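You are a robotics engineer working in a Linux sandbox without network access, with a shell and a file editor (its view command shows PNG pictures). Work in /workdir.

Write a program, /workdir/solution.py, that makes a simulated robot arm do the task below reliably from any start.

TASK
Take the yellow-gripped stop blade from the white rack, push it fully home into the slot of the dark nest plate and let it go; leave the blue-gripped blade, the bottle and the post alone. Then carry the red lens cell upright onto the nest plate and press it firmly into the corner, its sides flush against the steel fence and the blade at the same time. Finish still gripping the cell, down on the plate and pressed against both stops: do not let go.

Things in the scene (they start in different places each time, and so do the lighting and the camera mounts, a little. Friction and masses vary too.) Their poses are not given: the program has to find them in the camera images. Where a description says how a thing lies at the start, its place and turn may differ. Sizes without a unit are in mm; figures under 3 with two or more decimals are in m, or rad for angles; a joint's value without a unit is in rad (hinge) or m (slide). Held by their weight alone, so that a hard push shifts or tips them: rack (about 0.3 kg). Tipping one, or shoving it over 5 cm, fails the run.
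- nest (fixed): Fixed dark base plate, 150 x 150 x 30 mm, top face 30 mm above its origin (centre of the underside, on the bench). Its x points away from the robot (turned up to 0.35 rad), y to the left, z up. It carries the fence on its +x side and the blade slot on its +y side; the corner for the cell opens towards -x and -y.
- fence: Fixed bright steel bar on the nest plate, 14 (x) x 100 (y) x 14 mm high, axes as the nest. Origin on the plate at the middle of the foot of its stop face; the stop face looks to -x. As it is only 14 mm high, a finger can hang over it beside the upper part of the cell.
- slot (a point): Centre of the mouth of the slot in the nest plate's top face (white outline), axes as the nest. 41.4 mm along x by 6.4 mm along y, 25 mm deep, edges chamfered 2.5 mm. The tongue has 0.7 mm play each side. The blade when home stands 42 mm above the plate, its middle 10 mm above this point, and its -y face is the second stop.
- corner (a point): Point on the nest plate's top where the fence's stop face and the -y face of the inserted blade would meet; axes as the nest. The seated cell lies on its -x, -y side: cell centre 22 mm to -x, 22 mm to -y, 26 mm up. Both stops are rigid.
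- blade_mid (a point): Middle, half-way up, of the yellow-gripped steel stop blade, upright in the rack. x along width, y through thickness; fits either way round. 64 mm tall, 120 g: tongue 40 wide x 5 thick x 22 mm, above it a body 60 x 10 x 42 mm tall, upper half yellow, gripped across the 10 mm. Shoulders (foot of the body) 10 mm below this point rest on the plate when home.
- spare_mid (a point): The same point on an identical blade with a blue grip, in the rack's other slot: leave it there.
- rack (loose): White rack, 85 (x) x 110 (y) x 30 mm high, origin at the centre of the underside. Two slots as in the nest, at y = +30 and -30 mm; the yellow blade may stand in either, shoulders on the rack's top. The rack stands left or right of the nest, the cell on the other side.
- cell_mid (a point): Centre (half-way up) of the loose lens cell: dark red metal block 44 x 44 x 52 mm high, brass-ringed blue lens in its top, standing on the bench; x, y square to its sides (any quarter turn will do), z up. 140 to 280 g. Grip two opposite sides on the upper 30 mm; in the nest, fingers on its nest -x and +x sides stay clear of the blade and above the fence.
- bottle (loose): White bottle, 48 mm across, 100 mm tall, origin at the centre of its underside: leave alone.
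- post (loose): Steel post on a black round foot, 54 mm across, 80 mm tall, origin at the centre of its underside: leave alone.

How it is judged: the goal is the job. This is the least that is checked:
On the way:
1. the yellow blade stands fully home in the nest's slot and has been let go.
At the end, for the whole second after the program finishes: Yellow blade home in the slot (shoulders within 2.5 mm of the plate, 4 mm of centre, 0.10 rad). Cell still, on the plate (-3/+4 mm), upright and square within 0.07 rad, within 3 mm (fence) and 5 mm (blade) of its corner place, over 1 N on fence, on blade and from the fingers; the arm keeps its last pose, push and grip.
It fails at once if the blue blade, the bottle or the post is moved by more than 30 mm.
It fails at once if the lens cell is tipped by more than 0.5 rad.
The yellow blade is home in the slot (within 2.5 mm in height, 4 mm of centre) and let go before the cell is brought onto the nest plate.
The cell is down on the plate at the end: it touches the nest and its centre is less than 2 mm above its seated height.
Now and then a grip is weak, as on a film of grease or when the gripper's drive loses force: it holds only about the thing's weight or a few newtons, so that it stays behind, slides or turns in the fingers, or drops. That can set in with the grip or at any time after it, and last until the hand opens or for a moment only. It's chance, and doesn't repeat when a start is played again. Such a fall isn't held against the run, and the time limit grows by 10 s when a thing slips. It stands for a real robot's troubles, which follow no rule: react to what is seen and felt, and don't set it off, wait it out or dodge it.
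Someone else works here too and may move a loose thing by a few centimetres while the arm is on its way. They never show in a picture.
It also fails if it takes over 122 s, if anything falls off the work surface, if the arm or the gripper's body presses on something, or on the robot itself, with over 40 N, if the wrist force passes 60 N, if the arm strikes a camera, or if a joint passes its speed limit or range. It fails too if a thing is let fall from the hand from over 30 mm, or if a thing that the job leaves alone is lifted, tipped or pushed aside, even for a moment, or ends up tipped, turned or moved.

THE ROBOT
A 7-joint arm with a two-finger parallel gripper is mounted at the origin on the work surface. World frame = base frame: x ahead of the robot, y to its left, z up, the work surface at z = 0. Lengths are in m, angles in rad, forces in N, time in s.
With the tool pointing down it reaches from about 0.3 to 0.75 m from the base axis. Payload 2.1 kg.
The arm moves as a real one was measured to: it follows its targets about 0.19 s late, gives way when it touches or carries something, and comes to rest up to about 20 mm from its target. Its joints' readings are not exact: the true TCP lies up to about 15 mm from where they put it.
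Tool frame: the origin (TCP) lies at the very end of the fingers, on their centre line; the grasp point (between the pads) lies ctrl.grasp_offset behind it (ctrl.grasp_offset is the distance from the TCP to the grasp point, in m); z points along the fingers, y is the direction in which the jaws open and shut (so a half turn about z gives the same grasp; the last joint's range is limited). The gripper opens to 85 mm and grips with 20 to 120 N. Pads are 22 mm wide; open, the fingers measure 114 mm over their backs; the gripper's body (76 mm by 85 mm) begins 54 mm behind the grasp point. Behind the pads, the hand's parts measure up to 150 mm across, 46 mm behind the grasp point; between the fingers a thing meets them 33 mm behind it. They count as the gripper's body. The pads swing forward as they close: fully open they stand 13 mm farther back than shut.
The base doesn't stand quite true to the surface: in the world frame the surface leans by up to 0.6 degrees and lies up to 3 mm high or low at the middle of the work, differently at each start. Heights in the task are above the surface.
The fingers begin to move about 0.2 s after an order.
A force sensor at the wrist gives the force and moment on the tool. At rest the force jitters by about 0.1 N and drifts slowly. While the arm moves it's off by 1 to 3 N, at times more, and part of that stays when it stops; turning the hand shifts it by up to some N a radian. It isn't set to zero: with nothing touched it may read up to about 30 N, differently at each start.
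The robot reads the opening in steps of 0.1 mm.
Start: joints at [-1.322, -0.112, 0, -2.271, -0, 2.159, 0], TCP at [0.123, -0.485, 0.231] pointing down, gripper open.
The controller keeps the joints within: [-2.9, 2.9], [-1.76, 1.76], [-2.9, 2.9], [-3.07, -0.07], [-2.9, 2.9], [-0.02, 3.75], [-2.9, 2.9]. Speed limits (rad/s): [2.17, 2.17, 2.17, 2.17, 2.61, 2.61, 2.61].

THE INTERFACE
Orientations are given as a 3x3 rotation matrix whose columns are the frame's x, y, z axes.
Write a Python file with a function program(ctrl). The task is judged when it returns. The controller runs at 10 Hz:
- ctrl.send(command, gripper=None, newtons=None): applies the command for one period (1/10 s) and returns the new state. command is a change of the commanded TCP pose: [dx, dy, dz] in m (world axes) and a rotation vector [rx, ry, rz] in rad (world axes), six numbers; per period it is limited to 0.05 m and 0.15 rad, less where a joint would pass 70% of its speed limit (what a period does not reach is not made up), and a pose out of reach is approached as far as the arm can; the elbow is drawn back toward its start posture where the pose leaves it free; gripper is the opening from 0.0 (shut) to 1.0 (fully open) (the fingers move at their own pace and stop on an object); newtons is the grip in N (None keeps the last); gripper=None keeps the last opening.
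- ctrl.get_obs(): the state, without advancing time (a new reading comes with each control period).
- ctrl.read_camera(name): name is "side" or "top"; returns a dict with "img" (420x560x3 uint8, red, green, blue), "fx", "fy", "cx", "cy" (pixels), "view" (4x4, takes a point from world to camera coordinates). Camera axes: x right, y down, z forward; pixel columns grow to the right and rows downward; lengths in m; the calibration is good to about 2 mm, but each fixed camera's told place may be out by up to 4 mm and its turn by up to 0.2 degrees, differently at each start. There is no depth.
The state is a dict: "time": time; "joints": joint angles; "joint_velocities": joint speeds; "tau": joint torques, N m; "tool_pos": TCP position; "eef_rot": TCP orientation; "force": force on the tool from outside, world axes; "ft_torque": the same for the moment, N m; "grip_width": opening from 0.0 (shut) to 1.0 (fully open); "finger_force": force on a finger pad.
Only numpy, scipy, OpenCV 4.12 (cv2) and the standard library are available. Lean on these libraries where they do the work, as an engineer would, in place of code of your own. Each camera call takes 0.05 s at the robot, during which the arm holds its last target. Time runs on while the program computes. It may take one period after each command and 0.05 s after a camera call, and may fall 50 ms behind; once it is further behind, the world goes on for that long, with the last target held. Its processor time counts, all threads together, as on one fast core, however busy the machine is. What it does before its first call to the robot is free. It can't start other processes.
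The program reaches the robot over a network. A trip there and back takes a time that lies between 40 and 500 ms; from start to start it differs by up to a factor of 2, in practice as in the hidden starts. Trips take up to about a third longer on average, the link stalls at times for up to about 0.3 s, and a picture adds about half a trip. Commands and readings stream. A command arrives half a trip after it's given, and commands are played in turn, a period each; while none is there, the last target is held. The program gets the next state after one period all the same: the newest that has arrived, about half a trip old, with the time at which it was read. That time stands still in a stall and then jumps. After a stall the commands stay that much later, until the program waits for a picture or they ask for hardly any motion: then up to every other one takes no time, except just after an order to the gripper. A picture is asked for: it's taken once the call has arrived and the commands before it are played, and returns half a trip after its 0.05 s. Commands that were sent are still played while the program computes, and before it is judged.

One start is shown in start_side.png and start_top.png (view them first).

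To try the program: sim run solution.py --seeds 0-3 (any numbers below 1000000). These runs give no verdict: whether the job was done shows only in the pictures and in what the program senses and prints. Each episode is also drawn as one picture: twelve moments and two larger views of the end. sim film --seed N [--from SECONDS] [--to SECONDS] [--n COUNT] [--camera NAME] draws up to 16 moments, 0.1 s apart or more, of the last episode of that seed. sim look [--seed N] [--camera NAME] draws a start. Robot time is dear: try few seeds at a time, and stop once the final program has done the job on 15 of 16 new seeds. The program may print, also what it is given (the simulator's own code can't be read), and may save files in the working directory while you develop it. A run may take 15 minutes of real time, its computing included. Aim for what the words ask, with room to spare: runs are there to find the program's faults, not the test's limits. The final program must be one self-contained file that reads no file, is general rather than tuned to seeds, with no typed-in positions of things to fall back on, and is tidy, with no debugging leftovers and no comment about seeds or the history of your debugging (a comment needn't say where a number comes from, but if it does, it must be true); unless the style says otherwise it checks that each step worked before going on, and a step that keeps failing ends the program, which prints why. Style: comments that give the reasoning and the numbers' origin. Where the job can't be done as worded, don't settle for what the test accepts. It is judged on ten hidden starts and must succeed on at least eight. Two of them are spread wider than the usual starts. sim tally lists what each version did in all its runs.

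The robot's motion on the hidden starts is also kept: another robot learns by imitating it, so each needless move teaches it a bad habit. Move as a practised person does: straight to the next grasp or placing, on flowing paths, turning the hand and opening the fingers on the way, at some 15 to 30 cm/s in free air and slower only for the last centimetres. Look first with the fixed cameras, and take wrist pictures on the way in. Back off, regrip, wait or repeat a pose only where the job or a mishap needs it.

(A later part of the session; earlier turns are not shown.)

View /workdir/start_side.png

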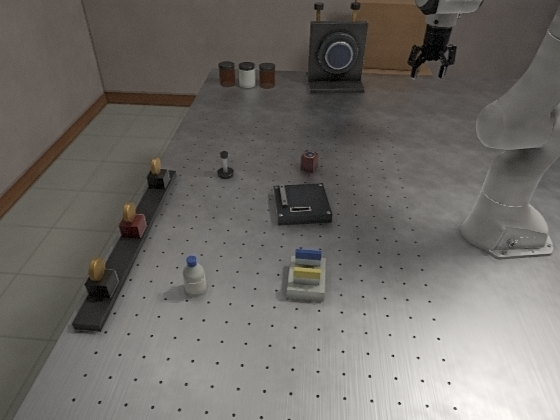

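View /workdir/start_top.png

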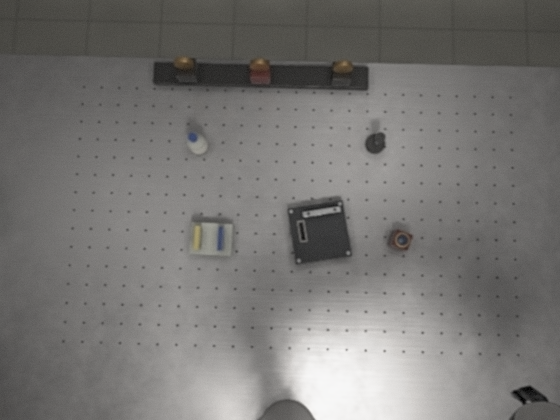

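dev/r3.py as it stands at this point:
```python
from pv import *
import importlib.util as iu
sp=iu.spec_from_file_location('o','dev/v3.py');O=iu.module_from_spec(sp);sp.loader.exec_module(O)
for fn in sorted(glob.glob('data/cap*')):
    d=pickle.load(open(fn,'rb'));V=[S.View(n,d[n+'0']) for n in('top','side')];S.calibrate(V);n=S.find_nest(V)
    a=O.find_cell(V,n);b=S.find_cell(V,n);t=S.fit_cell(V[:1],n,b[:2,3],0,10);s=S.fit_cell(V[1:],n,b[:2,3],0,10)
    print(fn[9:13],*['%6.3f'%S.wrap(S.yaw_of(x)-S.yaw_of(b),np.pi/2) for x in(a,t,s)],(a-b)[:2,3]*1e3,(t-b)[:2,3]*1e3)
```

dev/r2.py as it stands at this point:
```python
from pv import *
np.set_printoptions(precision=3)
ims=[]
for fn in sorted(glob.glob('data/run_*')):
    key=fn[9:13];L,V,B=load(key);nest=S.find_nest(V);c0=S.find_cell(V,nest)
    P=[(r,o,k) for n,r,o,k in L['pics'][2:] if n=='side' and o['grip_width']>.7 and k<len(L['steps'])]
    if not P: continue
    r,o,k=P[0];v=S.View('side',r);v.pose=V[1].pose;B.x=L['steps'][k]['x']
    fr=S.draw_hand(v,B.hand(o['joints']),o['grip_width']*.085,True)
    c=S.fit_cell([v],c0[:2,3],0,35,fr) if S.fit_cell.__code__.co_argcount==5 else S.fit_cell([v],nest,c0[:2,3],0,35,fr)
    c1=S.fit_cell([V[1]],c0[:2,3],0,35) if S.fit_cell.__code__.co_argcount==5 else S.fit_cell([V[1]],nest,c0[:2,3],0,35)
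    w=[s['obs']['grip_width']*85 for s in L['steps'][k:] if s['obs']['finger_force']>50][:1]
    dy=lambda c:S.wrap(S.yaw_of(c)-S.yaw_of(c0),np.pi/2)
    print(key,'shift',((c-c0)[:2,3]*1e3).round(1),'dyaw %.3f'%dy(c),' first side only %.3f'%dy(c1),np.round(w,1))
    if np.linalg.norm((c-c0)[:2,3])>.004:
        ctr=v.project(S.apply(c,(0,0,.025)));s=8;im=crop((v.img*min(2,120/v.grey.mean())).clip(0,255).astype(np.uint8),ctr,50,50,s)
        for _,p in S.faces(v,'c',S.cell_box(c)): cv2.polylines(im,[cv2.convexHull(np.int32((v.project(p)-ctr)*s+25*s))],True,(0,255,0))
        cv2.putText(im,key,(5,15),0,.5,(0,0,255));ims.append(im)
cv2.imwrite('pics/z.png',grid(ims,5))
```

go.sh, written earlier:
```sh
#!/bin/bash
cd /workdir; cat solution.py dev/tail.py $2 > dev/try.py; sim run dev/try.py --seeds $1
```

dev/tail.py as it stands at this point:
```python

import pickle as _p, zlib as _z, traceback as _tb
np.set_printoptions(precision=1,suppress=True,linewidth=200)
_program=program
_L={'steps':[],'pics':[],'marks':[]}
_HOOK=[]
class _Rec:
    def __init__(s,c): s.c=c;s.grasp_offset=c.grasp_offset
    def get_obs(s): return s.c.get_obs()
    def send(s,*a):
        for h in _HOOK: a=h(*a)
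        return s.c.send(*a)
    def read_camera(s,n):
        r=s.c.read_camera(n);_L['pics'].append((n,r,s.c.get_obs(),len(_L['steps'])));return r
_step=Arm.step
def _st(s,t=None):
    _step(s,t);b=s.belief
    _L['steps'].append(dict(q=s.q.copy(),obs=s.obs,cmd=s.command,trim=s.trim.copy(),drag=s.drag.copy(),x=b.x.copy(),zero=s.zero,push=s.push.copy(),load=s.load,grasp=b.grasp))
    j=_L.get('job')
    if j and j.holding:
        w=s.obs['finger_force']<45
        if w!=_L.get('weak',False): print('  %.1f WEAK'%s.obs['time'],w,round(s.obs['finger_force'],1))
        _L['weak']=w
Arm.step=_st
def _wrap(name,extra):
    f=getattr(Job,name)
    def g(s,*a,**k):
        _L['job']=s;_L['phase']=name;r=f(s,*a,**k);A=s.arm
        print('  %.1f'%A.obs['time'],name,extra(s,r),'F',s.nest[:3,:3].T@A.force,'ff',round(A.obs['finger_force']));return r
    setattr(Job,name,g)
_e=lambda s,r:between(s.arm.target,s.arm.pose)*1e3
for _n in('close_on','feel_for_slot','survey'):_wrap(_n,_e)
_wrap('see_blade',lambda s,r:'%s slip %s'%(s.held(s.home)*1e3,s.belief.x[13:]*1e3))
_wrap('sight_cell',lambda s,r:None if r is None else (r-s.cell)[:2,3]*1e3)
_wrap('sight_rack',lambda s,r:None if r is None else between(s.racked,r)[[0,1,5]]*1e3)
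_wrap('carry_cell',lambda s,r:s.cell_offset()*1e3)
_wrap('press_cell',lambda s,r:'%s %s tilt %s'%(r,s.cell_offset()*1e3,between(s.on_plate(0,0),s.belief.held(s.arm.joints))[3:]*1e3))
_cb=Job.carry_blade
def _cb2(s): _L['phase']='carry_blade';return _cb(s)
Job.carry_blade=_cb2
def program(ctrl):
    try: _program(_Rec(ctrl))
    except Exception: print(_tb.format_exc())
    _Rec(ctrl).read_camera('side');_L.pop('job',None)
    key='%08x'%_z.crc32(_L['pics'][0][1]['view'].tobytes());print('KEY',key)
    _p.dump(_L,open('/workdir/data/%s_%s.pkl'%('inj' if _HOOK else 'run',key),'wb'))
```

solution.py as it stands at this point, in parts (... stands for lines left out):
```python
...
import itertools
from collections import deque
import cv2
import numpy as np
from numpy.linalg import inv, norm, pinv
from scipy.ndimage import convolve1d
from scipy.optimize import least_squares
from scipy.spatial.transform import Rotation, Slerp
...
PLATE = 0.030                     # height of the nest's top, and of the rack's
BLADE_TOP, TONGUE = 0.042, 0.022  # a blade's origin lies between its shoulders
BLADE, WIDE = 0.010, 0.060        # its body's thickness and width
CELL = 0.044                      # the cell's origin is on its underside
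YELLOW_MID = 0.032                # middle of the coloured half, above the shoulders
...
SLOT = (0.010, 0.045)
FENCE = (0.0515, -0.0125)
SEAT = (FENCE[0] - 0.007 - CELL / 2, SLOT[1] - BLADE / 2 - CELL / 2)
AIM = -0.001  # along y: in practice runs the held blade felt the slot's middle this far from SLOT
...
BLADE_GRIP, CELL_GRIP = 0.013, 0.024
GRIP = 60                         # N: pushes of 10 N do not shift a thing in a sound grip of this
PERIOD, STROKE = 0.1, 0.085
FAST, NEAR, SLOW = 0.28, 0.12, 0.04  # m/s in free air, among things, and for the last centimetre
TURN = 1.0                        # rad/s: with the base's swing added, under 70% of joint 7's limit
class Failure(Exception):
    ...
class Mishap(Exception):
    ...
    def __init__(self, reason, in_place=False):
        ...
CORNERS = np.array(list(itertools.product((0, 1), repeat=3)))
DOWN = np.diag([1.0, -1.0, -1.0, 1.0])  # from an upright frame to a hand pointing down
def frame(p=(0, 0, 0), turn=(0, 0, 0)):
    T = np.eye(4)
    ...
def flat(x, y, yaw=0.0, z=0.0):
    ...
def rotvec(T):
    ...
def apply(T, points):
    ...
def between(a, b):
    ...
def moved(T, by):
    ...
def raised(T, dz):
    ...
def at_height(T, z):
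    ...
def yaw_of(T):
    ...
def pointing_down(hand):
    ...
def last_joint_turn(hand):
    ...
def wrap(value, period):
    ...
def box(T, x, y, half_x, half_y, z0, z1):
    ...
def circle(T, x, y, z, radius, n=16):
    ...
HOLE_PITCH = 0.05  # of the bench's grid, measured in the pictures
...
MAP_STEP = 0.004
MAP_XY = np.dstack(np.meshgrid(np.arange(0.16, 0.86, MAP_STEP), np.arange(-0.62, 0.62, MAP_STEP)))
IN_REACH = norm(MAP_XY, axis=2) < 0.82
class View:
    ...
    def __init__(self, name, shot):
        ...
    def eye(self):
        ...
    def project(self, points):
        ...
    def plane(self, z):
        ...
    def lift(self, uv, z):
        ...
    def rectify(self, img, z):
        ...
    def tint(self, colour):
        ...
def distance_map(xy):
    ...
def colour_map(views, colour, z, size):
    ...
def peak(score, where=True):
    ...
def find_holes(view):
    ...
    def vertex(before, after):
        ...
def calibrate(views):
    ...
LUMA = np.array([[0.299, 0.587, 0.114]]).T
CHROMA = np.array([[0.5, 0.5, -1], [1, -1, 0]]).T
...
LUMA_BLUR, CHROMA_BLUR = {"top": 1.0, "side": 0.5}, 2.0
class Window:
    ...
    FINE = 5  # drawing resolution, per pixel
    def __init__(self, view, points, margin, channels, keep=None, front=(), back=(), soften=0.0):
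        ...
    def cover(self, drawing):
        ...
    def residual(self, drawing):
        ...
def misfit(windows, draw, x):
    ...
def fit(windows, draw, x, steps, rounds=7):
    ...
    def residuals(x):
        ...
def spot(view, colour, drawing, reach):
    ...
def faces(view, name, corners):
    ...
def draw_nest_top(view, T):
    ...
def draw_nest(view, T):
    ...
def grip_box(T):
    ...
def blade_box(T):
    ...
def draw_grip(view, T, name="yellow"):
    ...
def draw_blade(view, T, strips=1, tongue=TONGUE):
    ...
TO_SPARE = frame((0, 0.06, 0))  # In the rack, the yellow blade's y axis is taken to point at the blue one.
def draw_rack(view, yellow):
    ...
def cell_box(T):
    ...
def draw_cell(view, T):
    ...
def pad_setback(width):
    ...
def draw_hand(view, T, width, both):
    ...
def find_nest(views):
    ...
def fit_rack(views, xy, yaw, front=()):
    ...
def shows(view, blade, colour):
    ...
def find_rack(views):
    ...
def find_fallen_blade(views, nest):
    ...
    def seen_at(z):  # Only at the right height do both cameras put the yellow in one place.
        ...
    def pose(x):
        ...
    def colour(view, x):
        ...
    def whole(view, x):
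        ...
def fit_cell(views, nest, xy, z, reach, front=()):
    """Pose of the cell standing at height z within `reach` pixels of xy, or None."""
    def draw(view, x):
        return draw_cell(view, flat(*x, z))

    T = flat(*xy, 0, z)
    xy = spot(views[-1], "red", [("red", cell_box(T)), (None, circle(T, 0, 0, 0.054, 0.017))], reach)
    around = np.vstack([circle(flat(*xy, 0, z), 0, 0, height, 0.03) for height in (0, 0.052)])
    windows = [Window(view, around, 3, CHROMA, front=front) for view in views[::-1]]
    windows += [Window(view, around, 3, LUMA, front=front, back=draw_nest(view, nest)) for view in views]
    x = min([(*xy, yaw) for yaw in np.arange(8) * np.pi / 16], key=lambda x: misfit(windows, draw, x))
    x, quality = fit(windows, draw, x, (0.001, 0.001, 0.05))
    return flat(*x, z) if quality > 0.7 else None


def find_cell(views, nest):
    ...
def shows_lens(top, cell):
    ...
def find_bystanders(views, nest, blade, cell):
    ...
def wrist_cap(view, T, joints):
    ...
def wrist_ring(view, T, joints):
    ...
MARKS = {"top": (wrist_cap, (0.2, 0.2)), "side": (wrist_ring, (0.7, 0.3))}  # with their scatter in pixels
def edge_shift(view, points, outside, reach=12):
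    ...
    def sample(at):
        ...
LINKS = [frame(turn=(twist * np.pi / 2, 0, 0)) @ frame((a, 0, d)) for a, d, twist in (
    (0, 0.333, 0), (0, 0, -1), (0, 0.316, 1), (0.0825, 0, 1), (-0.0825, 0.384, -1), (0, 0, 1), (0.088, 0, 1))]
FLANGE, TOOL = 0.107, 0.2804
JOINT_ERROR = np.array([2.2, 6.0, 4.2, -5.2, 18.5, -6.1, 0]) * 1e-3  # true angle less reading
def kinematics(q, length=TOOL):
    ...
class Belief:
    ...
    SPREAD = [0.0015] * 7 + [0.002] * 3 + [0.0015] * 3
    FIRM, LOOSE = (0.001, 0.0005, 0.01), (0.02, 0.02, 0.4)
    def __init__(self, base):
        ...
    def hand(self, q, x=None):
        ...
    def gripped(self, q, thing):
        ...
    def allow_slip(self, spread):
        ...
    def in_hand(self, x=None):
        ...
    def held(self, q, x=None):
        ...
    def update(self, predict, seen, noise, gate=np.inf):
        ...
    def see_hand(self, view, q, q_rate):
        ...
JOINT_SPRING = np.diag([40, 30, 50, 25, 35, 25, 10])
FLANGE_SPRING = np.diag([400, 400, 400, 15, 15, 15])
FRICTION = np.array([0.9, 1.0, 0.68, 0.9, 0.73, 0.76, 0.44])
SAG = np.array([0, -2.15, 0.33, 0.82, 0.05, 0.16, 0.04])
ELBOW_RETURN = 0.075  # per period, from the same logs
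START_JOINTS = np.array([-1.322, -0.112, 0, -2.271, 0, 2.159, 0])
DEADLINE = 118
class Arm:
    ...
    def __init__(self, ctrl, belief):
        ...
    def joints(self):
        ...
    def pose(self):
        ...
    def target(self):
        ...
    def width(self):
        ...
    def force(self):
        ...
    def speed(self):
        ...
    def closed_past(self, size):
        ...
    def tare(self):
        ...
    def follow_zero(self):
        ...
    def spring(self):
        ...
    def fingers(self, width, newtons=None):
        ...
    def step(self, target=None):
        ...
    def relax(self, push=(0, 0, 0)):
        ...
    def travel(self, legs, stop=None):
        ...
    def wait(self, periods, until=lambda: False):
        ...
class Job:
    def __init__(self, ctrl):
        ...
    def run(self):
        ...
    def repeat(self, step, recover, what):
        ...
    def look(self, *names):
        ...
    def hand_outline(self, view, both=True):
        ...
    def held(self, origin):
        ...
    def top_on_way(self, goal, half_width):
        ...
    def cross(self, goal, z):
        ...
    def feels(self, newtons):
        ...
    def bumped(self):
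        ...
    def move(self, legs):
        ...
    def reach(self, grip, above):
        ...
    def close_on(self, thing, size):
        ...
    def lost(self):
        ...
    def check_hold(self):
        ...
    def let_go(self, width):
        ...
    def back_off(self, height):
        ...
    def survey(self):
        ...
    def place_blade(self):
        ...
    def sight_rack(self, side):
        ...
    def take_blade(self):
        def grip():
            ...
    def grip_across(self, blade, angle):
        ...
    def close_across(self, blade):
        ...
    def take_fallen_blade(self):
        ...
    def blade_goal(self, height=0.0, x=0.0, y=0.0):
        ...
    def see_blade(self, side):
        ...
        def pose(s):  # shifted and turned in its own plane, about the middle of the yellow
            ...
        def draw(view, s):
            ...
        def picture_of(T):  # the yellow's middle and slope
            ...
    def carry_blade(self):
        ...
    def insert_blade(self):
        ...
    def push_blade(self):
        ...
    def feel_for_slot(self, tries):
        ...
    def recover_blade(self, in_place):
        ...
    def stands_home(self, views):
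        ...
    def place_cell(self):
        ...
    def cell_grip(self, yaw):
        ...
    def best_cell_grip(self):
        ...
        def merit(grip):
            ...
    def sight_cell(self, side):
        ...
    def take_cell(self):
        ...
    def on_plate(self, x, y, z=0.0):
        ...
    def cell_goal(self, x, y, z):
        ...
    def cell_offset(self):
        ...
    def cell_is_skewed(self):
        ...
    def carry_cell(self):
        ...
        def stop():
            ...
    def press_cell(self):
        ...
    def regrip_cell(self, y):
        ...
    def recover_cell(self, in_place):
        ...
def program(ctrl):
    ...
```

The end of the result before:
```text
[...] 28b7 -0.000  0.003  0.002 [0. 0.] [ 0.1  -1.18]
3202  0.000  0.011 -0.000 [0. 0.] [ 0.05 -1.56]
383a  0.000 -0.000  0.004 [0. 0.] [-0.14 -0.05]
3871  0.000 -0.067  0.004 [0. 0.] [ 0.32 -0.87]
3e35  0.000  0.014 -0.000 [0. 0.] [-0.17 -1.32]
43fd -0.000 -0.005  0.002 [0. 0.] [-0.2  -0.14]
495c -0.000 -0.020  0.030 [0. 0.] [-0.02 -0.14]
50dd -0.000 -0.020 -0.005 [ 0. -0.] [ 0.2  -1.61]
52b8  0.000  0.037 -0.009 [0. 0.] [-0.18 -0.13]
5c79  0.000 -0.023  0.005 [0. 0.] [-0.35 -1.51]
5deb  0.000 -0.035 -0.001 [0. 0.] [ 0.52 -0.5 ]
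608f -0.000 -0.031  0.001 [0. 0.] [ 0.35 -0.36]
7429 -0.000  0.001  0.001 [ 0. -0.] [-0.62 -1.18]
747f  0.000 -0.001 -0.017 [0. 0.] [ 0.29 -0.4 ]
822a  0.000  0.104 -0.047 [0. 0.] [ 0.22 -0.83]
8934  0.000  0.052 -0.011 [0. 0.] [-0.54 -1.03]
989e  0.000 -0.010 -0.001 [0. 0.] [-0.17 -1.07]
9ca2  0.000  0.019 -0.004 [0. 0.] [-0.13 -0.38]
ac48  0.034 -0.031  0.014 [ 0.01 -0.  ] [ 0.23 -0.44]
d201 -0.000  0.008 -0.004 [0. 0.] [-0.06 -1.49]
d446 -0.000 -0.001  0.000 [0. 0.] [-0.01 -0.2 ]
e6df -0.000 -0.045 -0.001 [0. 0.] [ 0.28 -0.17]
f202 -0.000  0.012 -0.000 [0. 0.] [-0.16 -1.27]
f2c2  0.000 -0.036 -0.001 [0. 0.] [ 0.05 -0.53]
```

```bash
cd /workdir && cat > dev/s1.py <<'E'
_fc=find_cell
def find_cell(*a): return _fc(*a)@flat(0,0,0.12)
_HOOK.append(lambda *a:a)
E
sed -i "s/'ff',round(A.obs\['finger_force'\]))/'ff',round(A.obs['finger_force']),'w %.1f'%(A.width*1e3))/" dev/tail.py
dev/go.sh 227 dev/s1.py; dev/go.sh 207,214
```

```text
seed 227: ran (33.25 s, 0.78 s of it while the program computed)
  peaks (forces smoothed over 0.04 s; joint_speed as a share of its limit): {'wrist_N': 15.45, 'joint_speed': 0.44}; upsets: ['cell was moved 24 mm at 18.0 s']
  printed:
      5.2 sight_rack [-0.6  0.2 -9.6] F [-0.4 -0.2  0.2] ff 0 w 45.0
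      7.9 close_on [0.6 0.4 0.2 3.8 3.2 4.4] F [-0.5  0.6 -0.2] ff 62 w 8.9
      12.2 see_blade [ 1.7 -2.3 39.7] slip [ 0.4  0.  -0.6] F [-0.3 -0.8 -0.6] ff 62 w 8.9
      16.0 see_blade [-0.1 -0.5  0.1] slip [ 0.8  0.  -1.3] F [-1.9 -0.3 10.6] ff 63 w 8.9
      19.2 sight_cell [-23.5   6.5] F [-0.1  0.1 -0.1] ff 0 w 70.0
      21.6 close_on [ 0.9 -0.6  1.  -3.6 -2.8  0.1] F [ 0.6 -0.1 -1.7] ff 58 w 45.2
    25.4 s: the cell sits badly in the fingers, taking a new hold
      28.4 close_on [-0.6 -0.5  0.9  0.2 -1.1 -2.5] F [-1.6 -0.  -1. ] ff 63 w 42.8
      28.4 carry_cell [-0.6 -6.4 -0. ] F [-1.6 -0.  -1. ] ff 63 w 42.8
      31.2 press_cell True [-0.1  1.6 -0. ] tilt [-1.4  2.7 -1.6] F [-10.   -9.9   4.7] ff 64 w 42.8
    Done: the blade is home, and the hand holds the cell with 10 N toward the fence, 10 N toward the blade and 5 N down.
    KEY f2c20fec
seed 227 drawn, picture: /workdir/pics/film_86_227.png
1 run
seed 207: ran (26.58 s, 0.92 s of it while the program computed)
  peaks (forces smoothed over 0.04 s; joint_speed as a share of its limit): {'wrist_N': 15.02, 'joint_speed': 0.39}; upsets: ['cell was moved 16 mm at 8.9 s']
  printed:
      5.2 sight_rack [ 0.3 -0.1  6. ] F [-0.4 -0.5 -0.5] ff 0 w 45.0
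      7.4 close_on [ 0.6  0.  -0.4  0.3  0.6  0.3] F [-0.5 -0.  -1.4] ff 60 w 9.0
      10.8 see_blade [ 0.4 -1.6 39.5] slip [-0.   0.1  0. ] F [-0.5 -0.6  0.2] ff 60 w 9.0
      13.8 see_blade [-0.6 -1.3 -0.8] slip [ 0.4  0.  -0.6] F [-0.6 -0.1  9.3] ff 61 w 9.0
      17.1 sight_cell [16.1  2.2] F [ 0.2 -0.   0. ] ff 0 w 70.0
      19.3 close_on [ 1.2  0.7  0.2  2.6 -0.1 -0.9] F [0.7 0.1 0.8] ff 62 w 43.1
      22.0 carry_cell [-6.5 -5.8 -0.5] F [-0.4  0.1  1.9] ff 62 w 43.1
      24.7 press_cell True [-0.5  2.1 -0.2] tilt [-0.1  3.7  9.2] F [-9.9 -9.9  5.8] ff 62 w 43.1
    Done: the blade is home, and the hand holds the cell with 10 N toward the fence, 10 N toward the blade and 6 N down.
    KEY ac48eabc
seed 214: ran (29.18 s, 0.42 s of it while the program computed)
  peaks (forces smoothed over 0.04 s; joint_speed as a share of its limit): {'wrist_N': 17.9, 'joint_speed': 0.47}; upsets: ['cell was moved 24 mm at 8.6 s']
  printed:
      4.5 sight_rack [0.2 1.2 5.8] F [-0.4 -0.6  0. ] ff 0 w 45.0
      6.6 close_on [1.5 0.3 0.4 0.5 2.  1.9] F [-0.6  0.  -1.2] ff 60 w 9.0
      10.1 see_blade [ 0.2 -1.1 40. ] slip [0. 0. 0.] F [-0.3 -0.9 -0.1] ff 60 w 9.0
      13.9 see_blade [-2.2 -0.5 -0.2] slip [0. 0. 0.] F [-1.3  0.3  8.7] ff 61 w 9.0
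      16.4 sight_cell [ 14.1 -19. ] F [ 0.  -0.4 -0.4] ff 0 w 70.0
      18.7 close_on [1.2 0.9 1.2 1.5 1.1 2.4] F [ 0.5  0.4 -0.9] ff 59 w 44.0
    22.3 s: the cell sits badly in the fingers, taking a new hold
      25.1 close_on [-2.1 -0.7  0.4 -1.2  4.2 -2.3] F [-0.6  0.2  2. ] ff 64 w 42.8
      25.1 carry_cell [-2.3 -6.4  0. ] F [-0.6  0.2  2. ] ff 64 w 42.8
      27.4 press_cell True [-1.7  4.9  0.3] tilt [-3.7  2.9 -2.4] F [-10.9  -8.4   6.2] ff 65 w 42.8
    Done: the blade is home, and the hand holds the cell with 11 N toward the fence, 8 N toward the blade and 6 N down.
    KEY 822a5da4
seed 207 drawn, picture: /workdir/pics/film_88_207.png
seed 214 drawn, picture: /workdir/pics/film_88_214.png
2 run
```

```bash
cd /workdir && awk 'length>118{print FNR": "length}' solution.py; python3 - <<'E'
import ast,re
s=open('/workdir/solution.py').read();t=ast.parse(s)
names={n.name for n in ast.walk(t) if isinstance(n,(ast.FunctionDef,ast.ClassDef))}|{n.id for n in ast.walk(t) if isinstance(n,ast.Name) and isinstance(n.ctx,ast.Store)}|{n.attr for n in ast.walk(t) if isinstance(n,ast.Attribute) and isinstance(n.ctx,ast.Store)}
print([n for n in names if len(re.findall(r'\b%s\b'%n,s))<2])
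E
sed -n '810,1000p' solution.py; sed -n '1215,$p' solution.py
```

```text
['program']


# ---------------------------------------------------------------------------- the job

class Job:
    def __init__(self, ctrl):
        self.ctrl = ctrl
        views = [View(name, ctrl.read_camera(name)) for name in ("top", "side")]
        self.belief = Belief(calibrate(views))
        self.camera_poses = {view.name: view.pose for view in views}
        self.nest, self.racked = find_nest(views), find_rack(views)
        if self.nest is None or self.racked is None:
            raise Failure("the nest or the blades were not found")
        self.cell = find_cell(views, self.nest)
        if self.cell is None:
            raise Failure("the cell was not found")
        self.bystanders = find_bystanders(views, self.nest, self.racked, self.cell)
        self.home = self.nest @ flat(*SLOT)
        self.rack_doubt = 0.001  # how well the blade's place along the pads is known
        self.fallen = None       # the blade's pose after a fall
        self.holding = None      # the size of what is between the fingers
        self.squeezed = False    # whether this grip has been tightened
        self.closed_at = -1.0    # when it was taken
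        self.blade_is_home = False
        self.caution = 0.0       # extra room beside the blade for setting the cell down
        self.arm = Arm(ctrl, self.belief)

    def run(self):
        self.repeat(self.place_blade, self.recover_blade, "placing the blade")
        self.repeat(self.place_cell, self.recover_cell, "placing the cell")
        fence, blade, plate = self.nest[:3, :3].T @ self.arm.force * (-1, -1, 1)
        print(f"Done: the blade is home, and the hand holds the cell with {fence:.0f} N toward the fence, "
              f"{blade:.0f} N toward the blade and {plate:.0f} N down.")

    def repeat(self, step, recover, what):
        for tries_left in range(5, -1, -1):
            try:
                return step()
            except Mishap as mishap:
                print(f"{self.arm.obs['time']:.1f} s, {what}: {mishap}")
                if not tries_left:
                    raise Failure(f"{what} keeps failing: {mishap}") from None
                recover(mishap.in_place)

    # ------------------------------------------------------------------------ shared moves

    def look(self, *names):
        """Take pictures, and learn from each where the hand is."""
        arm, views = self.arm, []
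        for name in names:
            view = View(name, self.ctrl.read_camera(name))
            view.pose, arm.obs = self.camera_poses[name], self.ctrl.get_obs()
            self.belief.see_hand(view, arm.joints, arm.obs["joint_velocities"])
            views.append(view)
        return views

    def hand_outline(self, view, both=True):
        return draw_hand(view, self.arm.pose, self.arm.width, both)

    def held(self, origin):
        """Position of the held thing in the given frame."""
        return (inv(origin) @ self.belief.held(self.arm.joints))[:3, 3]

    def top_on_way(self, goal, half_width):
        """Height of the tallest fixture or bystander near the straight way to the goal."""
        line = np.linspace(self.arm.target[:2, 3], goal[:2, 3], 40)
        return max([PLATE + 0.014] + [top for xy, radius, top in self.bystanders
                                      if norm(line - xy, axis=1).min() < radius + half_width + 0.025])

    def cross(self, goal, z):
        """Legs up to height z and over to above the goal, bowed out where the base is near."""
        start, end = at_height(self.arm.target, max(z, self.arm.target[2, 3])), at_height(goal, z)
        # Half-way the hand points down, and its heading is the plain mean of the two: that is
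        # the way round that stays inside the last joint's range.
        middle = flat(0, 0, (yaw_of(pointing_down(start)) + yaw_of(pointing_down(end))) / 2) @ DOWN
        middle[:3, 3] = (start[:3, 3] + end[:3, 3]) / 2
        middle[:2, 3] *= max(1, min(0.42, norm(end[:2, 3])) / norm(middle[:2, 3]))
        return [(start, FAST), (middle, FAST), (end, FAST)]

    def feels(self, newtons):
        """Whether the hand meets such a force; the pads' jolt as they close does not count."""
        return norm(self.arm.force) > newtons and self.arm.obs["time"] > self.closed_at + 0.35

    def bumped(self):
        self.arm.follow_zero()
        return self.feels(9)  # three times the sensor's usual error while moving

    def move(self, legs):
        """Travel through free air; meeting anything or losing the held thing is a mishap."""
        self.arm.servo[:] = 1
        if not self.arm.travel(legs, lambda: self.bumped() or self.lost()):
            self.check_hold()
            self.arm.relax()
            raise Mishap("met something on the way")

    def reach(self, grip, above):
        """Come down around a thing, and see the fingertips pass its top before going on."""
        arm = self.arm
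        self.move([(raised(grip, above), NEAR), (raised(grip, 0.008), NEAR), (grip, SLOW)])
        if not arm.wait(10, lambda: arm.pose[2, 3] < grip[2, 3] + 0.012) or self.bumped():
            arm.relax()
            raise Mishap("a finger came down on something")

    def close_on(self, thing, size):
        arm = self.arm
        arm.servo[:] = 0
        arm.fingers(0, GRIP)
        closed = arm.wait(20, lambda: arm.width < size + 0.003)
        firm = closed and arm.wait(6, lambda: arm.obs["finger_force"] > 0.8 * GRIP)  # outlasts a link stall
        if not closed or arm.closed_past(size):
            raise Mishap("the fingers missed it")
        if not firm:
            raise Mishap("the grip is weak", in_place=True)
        self.belief.gripped(arm.joints, thing)
        self.holding, self.squeezed, self.closed_at = size, False, arm.obs["time"]

    def lost(self):
        """Whether the fingers have closed past the held thing. A fading grip is tightened."""
        if self.holding is None:
            return False
        if self.arm.obs["finger_force"] < 0.8 * GRIP and not self.squeezed:
            self.arm.fingers(0, 120)
            self.squeezed = True
        return self.arm.closed_past(self.holding)

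    def check_hold(self):
        if self.lost():
            self.holding = None
            # The fingertips leave a thing that stays behind within 30 mm.
            way = between(self.belief.hand(self.belief.grasp[0]), self.arm.pose)[:3]
            raise Mishap("it slid out of the fingers", in_place=norm(way) < 0.06)

    def let_go(self, width):
        arm = self.arm
        self.holding, arm.servo[:], arm.load = None, 0, 0
        arm.fingers(width)
        if arm.push.any() or norm(arm.force) > 4:  # Or the hand would spring as the thing comes free.
            arm.relax()
        arm.step()
        freed = min(arm.width + 0.004, width - 0.002)
        if not arm.wait(20, lambda: arm.width > freed):
            raise Failure("the fingers do not open")

    def back_off(self, height):
        """Rise straight up; not guarded, as the force that stopped the hand is still on it."""
        self.arm.servo[:] = 1
        self.arm.travel([(raised(self.arm.target, height), NEAR)])

    def survey(self):
        """Swing to the right, where the arm hides nothing from either camera, and look."""
        x, y = self.arm.target[:2, 3]
        bearing = max(np.arctan2(y, x) - 0.75, -1.35)
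        aside = flat(0, 0, bearing) @ flat(0.42, 0, -bearing) @ DOWN
        clear = at_height(self.arm.target, max(0.1, self.arm.target[2, 3]))
        self.arm.servo[:] = 1
        self.arm.travel([(clear, NEAR)] + self.cross(aside, 0.17))
        views = self.look("top", "side")
        self.arm.tare()
        return views

    # ------------------------------------------------------------------------ the blade

    def place_blade(self):
        if self.blade_is_home:
            return
        if not self.holding:
            take = self.take_blade if self.fallen is None else self.take_fallen_blade
            take()
        self.carry_blade()
        self.insert_blade()

    def sight_rack(self, side):
        xy = spot(side, "yellow", [("grip", grip_box(self.racked))], 35)
        return fit_rack([side], xy, yaw_of(self.racked), self.hand_outline(side))

    def take_blade(self):
        def grip():
            return flat(*self.racked[:2, 3], wrap(yaw_of(self.racked), np.pi), PLATE + BLADE_GRIP) @ DOWN

        arm = self.arm
        arm.fingers(0.045)  # leaves a finger the same room to either blade, 17 mm
        # One stop, 36 mm over the blade, shows both the hand and whether the rack was moved.
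        self.move(self.cross(grip(), 0.145) + [(raised(grip(), 0.065), NEAR)])
        arm.wait(2)
        seen = self.sight_rack(self.look("top", "side")[1])
        if seen is None:
            raise Mishap("the yellow blade is not in the rack")
        # The hand's shadow can put this sighting 5 mm out, so it counts only for a larger change.
        change = between(self.racked, seen)
        if norm(change[:3]) > 0.009 or abs(change[5]) > 0.12:
            self.racked, self.rack_doubt = seen, 0.004
    def sight_cell(self, side):
        return fit_cell([side], self.nest, self.cell[:2, 3], self.cell[2, 3], 35, self.hand_outline(side))

    def take_cell(self):
        arm, grip = self.arm, self.best_cell_grip()
        arm.fingers(max(0.07, arm.width))
        z = max(self.top_on_way(grip, 0.045), PLATE + BLADE_TOP, self.cell[2, 3] + 0.054) + 0.03
        # It may have been moved meanwhile, so stop 32 mm over it for a look.
        self.move(self.cross(grip, z) + [(raised(grip, 0.06), NEAR)])
        seen = self.sight_cell(self.look("side")[0])
        if seen is None:
            raise Mishap("the cell is not where it was")
        if norm(between(self.cell, seen)[:3]) > 0.004:  # Else the first, clear view is better.
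            self.cell[:3, 3] = seen[:3, 3]  # One camera tells its turn too poorly; the fingers check that.
            grip = self.cell_grip(yaw_of(grip))
        self.reach(grip, 0.05)
        self.close_on(raised(grip, -CELL_GRIP) @ DOWN, CELL)
        arm.load = 2.0  # the middle of its range

    def on_plate(self, x, y, z=0.0):
        """Pose of the cell on the nest, turned the nearer way that has the fingers on -x and +x."""
        return self.nest @ flat(x, y, np.copysign(np.pi / 2, yaw_of(inv(self.nest) @ self.arm.target)), z)

    def cell_goal(self, x, y, z):
        """Hand pose that has the cell at this offset from its seat."""
        return self.on_plate(SEAT[0] + x, SEAT[1] + y, z) @ inv(self.belief.in_hand())

    def cell_offset(self):
        return self.held(self.nest) - (*SEAT, 0)

    def cell_is_skewed(self):
        """The pads' friction can hold the cell askew: 1 mm more opening is up to 0.045 rad."""
        flex = 2e-5 * self.arm.obs["finger_force"]  # A square grip reads 42.8 mm at 64 N.
        return self.arm.width + flex > CELL + 0.001

    def carry_cell(self):
        """Bring the cell down on the plate, 6 mm short of both stops."""
        arm, y = self.arm, -0.006 - self.caution

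        def stop():
            if self.cell_offset()[2] > 0.004 or norm(self.cell_offset()[:2]) > 0.04:
                arm.follow_zero()
            return self.feels(7) or self.lost()

        # As low as is safe, so that a fall is short: over the blade only when coming from its side.
        above = self.cell_goal(-0.012, y - 0.012, 0)
        top = max(self.top_on_way(above, 0.03), PLATE + BLADE_TOP if self.cell_offset()[1] > 0.005 else 0)
        legs = [(self.cell_goal(-0.007, y - 0.002, 0.01), NEAR), (self.cell_goal(-0.006, y, -0.003), SLOW)]
        arm.servo[:] = 1
        arrived = arm.travel(self.cross(above, top + 0.025 + CELL_GRIP) + legs, stop)
        arm.servo[:], arm.load = 0, 0
        if arrived:
            arm.wait(8, lambda: stop() or arm.force[2] > 1.5)
        self.check_hold()
        offset = self.cell_offset()
        if offset[2] > 0.03 or norm(offset[:2]) > 0.03 + self.caution:
            arm.relax()
            raise Mishap("the cell met something on the way")
        if offset[2] > 0.004 or self.cell_is_skewed():  # Down early means that it hangs low.
            self.regrip_cell(offset[1])

    def press_cell(self):
        """Slide into the corner and press; return whether force and place are both right.

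        Friction on one stop can hold the cell off the other. So it first goes along the fence
        with little force on that until it meets the blade, and only then is pressed on both.
        """
        arm, axes = self.arm, self.nest[:3, :3]
        light, first, firm = (0, 0, -2.0), (3, 10, -2), (10, 10, -4)
        arm.servo[:], arm.push = 0, np.array(light)
        arm.travel([(self.cell_goal(0.001, 0.002, -0.001), 0.03)])
        pushes = [*np.linspace(light, first, 5)[1:], first, *np.linspace(first, firm, 5), *[firm] * 30]
        extra, steady = np.zeros(3), 0
        for i, push in enumerate(pushes):
            felt = -axes.T @ arm.force
            short = np.clip(felt, (9, 9, -10), (13, 13, -4)) - felt
            if i > 15:  # By now the readings show the full push: make up what friction took.
                extra = np.clip(extra + 0.15 * short, -6, 6)
            arm.push = axes @ (push + extra)
            arm.step()
            self.check_hold()
            x, y, z = self.cell_offset()
            if y > 0.008 or z < -0.004:  # The fingers slide on the cell; at 11 mm they meet the blade.
                return False
            steady = steady + 1 if abs(short).max() < 1.5 and arm.speed < 0.003 else 0
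            if steady >= 5:  # A cell that is tilted or held off a stop reads outside these limits.
                return abs(x) < 0.0045 and y > -0.003 and z < 0.002 and not self.cell_is_skewed()
        return False

    def regrip_cell(self, y):
        """Let the cell settle, y from its seat, and hold it anew; a pad squares it on the fence."""
        arm, cell = self.arm, self.on_plate(SEAT[0], SEAT[1] + y)
        print(f"{arm.obs['time']:.1f} s: the cell sits badly in the fingers, taking a new hold")
        arm.relax()
        self.let_go(CELL + 0.014)
        arm.servo[:] = 1
        arm.travel([(raised(cell, CELL_GRIP) @ DOWN, SLOW)])
        arm.wait(8, lambda: arm.speed < 0.005)
        arm.tare()
        self.close_on(cell, CELL)

    def recover_cell(self, in_place):
        if self.holding:  # It may sit off-centre in the fingers and have come down on the blade.
            self.caution += 0.012
            self.back_off(0.02)
            return
        self.let_go(0.07)
        if in_place:
            return
        views = self.survey()
        self.cell = find_cell(views, self.nest)
        if self.cell is None or not shows_lens(views[0], self.cell):
            raise Failure("the cell fell and does not stand upright")


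def program(ctrl):
    try:
        Job(ctrl).run()
    except (Failure, Mishap) as why:
        print("Stopped:", why)
```

```bash
cd /workdir && python3 - <<'E'
s=open('solution.py').read()
def R(a,b):
    global s
    assert s.count(a)==1,a
    s=s.replace(a,b)
R('''        arm = self.arm
        arm.servo[:] = 0
        arm.fingers(0, GRIP)
        closed = arm.wait(20, lambda: arm.width < size + 0.003)
        firm = closed and arm.wait(6, lambda: arm.obs["finger_force"] > 0.8 * GRIP)  # outlasts a link stall
        if not closed or arm.closed_past(size):
            raise Mishap("the fingers missed it")
        if not firm:
            raise Mishap("the grip is weak", in_place=True)
        self.belief.gripped(arm.joints, thing)
        self.holding, self.squeezed, self.closed_at = size, False, arm.obs["time"]
''','''        """Grip, and check the opening and the force; a grip that feels weak is taken again."""
        arm = self.arm
        arm.servo[:] = 0
        for _ in range(4):
            arm.fingers(0, GRIP)
            closed = arm.wait(20, lambda: arm.width < size + 0.003)
            firm = closed and arm.wait(6, lambda: arm.obs["finger_force"] > 0.8 * GRIP)  # outlasts a link stall
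            if not closed or arm.closed_past(size):
                raise Mishap("the fingers missed it")
            if firm:
                self.belief.gripped(arm.joints, thing)
                self.holding, self.squeezed, self.closed_at = size, False, arm.obs["time"]
                return
            print(f"{arm.obs['time']:.1f} s: the grip is weak, taking it again")
            self.let_go(size + 0.014)
        raise Failure("the grip stays weak")
''')
R("freed = min(arm.width + 0.004, width - 0.002)","freed = min(arm.width + 0.005, width - 0.002)")
R('''        arm, cell = self.arm, self.on_plate(SEAT[0], SEAT[1] + y)
''','''        arm, self.cell = self.arm, self.on_plate(SEAT[0], SEAT[1] + y)
''')
R("arm.travel([(raised(cell, CELL_GRIP) @ DOWN, SLOW)])","arm.travel([(raised(self.cell, CELL_GRIP) @ DOWN, SLOW)])")
R("        self.close_on(cell, CELL)","        self.close_on(self.cell, CELL)")
R('''    def draw(view, x):
        return draw_cell(view, flat(*x, z))

''','''    def draw(view, x):
        return draw_cell(view, flat(*x, z))

    def window(view, channels):
        # The blade's place in the nest may hide the cell or lie behind it; if empty, it does no harm.
        home = nest @ flat(*SLOT)
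        blade, behind = draw_grip(view, home), draw_nest(view, nest) if channels is LUMA else []
        if apply(inv(home), (*xy, z))[1] * apply(inv(home), view.eye)[1] < 0:
            return Window(view, around, 3, channels, front=blade + list(front), back=behind)
        return Window(view, around, 3, channels, front=front, back=behind + blade)

''')
R('''    windows = [Window(view, around, 3, CHROMA, front=front) for view in views[::-1]]
    windows += [Window(view, around, 3, LUMA, front=front, back=draw_nest(view, nest)) for view in views]
''','''    windows = [window(view, channels) for channels in (CHROMA, LUMA) for view in views[::-1]]
''')
open('solution.py','w').write(s)
E
python3 dev/r3.py | awk '{print $1,$2,$5,$6,$7}' | paste - - - -; python3 dev/r2.py | paste - -
(echo "_WHAT='cell';_FRAC=0.45"; cat dev/drop.py) > dev/d4.py; dev/go.sh 15 dev/d4.py
```

```text
0205 0.003 [ 0.02 -0.	0292 0.000 [0. 0.] [	12e0 -0.000 [0. 0.] [-0.02	134a -0.000 [ 0. -0.]
1566 0.000 [0. 0.] [-0.24	1ab3 0.000 [0. 0.] [0.22	1ec8 -0.000 [0. 0.] [-0.14	2485 0.000 [0. 0.] [-0.38
28b7 -0.000 [0. 0.] [	3202 0.000 [0. 0.] [	383a 0.000 [0. 0.] [-0.14	3871 0.000 [0. 0.] [
3e35 0.000 [-0. 0.] [-0.17	43fd -0.000 [0. 0.] [-0.2	495c 0.000 [0. 0.] [-0.02	50dd -0.000 [ 0. -0.]
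52b8 -0.000 [0. 0.] [-0.18	5c79 -0.000 [0. 0.] [-0.35	5deb -0.000 [0. 0.] [	608f -0.000 [0. 0.] [
7429 -0.000 [ 0. -0.]	747f 0.000 [0. 0.] [	822a -0.000 [0. 0.] [	8934 0.000 [0. 0.] [-0.54
989e 0.000 [0. 0.] [-0.17	9ca2 0.000 [0. 0.] [-0.13	ac48 0.034 [ 0.01 -0.	d201 0.000 [0. 0.] [-0.06
d446 -0.000 [0. 0.] [-0.01	e6df -0.000 [0. 0.] [	f202 -0.000 [0. 0.] [-0.16	f2c2 0.000 [0. 0.] [
0c1d shift [-12.6  21.6] dyaw 0.005  first side only -0.004 [42.7]	11b8 shift [-19.9 -11. ] dyaw -0.017  first side only -0.022 [42.8]
1467 shift [0.2 0.2] dyaw 0.003  first side only 0.001 [42.7]	1e88 shift [-24.4   8.1] dyaw -0.011  first side only -0.002 [43.5]
1ee4 shift [0.5 0.2] dyaw -0.011  first side only -0.185 [42.8]	3e14 shift [0.2 1. ] dyaw -0.002  first side only -0.001 [42.9]
414d shift [-0.  -1.3] dyaw -0.023  first side only -0.001 [42.8]	4559 shift [ 9.9 13.2] dyaw -0.040  first side only -0.000 [42.8]
4783 shift [ -0.1 -17.3] dyaw -0.033  first side only -0.218 [42.8]	57fd shift [-0.   0.2] dyaw -0.009  first side only -0.005 [42.9]
747f shift [13.6 10.8] dyaw -0.012  first side only -0.017 [42.7]	751e shift [-0.   0.2] dyaw 0.001  first side only -0.002 [42.9]
7be7 shift [-17.7 -26.6] dyaw -0.024  first side only -0.004 [42.8]	822a shift [ 14.1 -19. ] dyaw -0.062  first side only -0.047 [44.]
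82c8 shift [16.4 -8.6] dyaw 0.002  first side only -0.001 [42.7]	989e shift [0.1 0.3] dyaw 0.005  first side only -0.001 [42.8]
9baa shift [-0.1  0.4] dyaw 0.016  first side only 0.004 [42.9]	a223 shift [0.  0.4] dyaw 0.005  first side only 0.007 [42.9]
ac48 shift [16.1  2.2] dyaw 0.009  first side only 0.014 [43.1]	cba1 shift [-0.2  0.6] dyaw -0.015  first side only -0.004 [42.5]
ef5b shift [-0.3 -1.5] dyaw -0.009  first side only -0.001 [42.8]	
seed 15: ran (33.62 s, 0.92 s of it while the program computed)
  peaks (forces smoothed over 0.04 s; joint_speed as a share of its limit): {'wrist_N': 15.85, 'joint_speed': 0.51}
  printed:
      6.5 sight_rack [0.4 0.4 9.8] F [-0.2 -0.4 -0.2] ff 0 w 45.0
      8.9 close_on [ 0.8 -0.4 -0.9 -2.4  3.7 -0.4] F [-0.1 -0.1 -0.7] ff 62 w 8.9
      12.8 see_blade [ 1.5 -0.5 40.2] slip [ 0.5  0.1 -0.9] F [-0.4  0.3 -0.2] ff 62 w 8.9
      16.2 see_blade [-1.1 -0.9 -0. ] slip [ 0.   0.2 -0.1] F [-0.9 -0.4  7.5] ff 63 w 8.9
      19.8 sight_cell [0.  0.8] F [0.2 0.8 0.1] ff 0 w 70.0
      22.1 close_on [ 1.3 -0.3  1.1  0.1 -0.   1.8] F [ 0.2  0.1 -1.2] ff 63 w 42.9
      DROP at [ 483.  -154.2   92.7]
      24.6 WEAK True 0.0
      24.9 WEAK False 64.4
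    25.1 s: the cell sits badly in the fingers, taking a new hold
      28.7 close_on [-0.3  0.6  1.   1.3  2.7 -1.5] F [-0.1 -0.2 -2. ] ff 63 w 42.8
      28.7 carry_cell [-0.6 -5.3  0. ] F [-0.1 -0.2 -2. ] ff 63 w 42.8
      31.5 press_cell True [0.  2.1 0.1] tilt [0.5 3.  0.2] F [-10.3  -9.8   5. ] ff 64 w 42.8
    Done: the blade is home, and the hand holds the cell with 10 N toward the fence, 10 N toward the blade and 5 N down.
    KEY 0a9790bb
seed 15 drawn, picture: /workdir/pics/film_89_15.png
1 run
```

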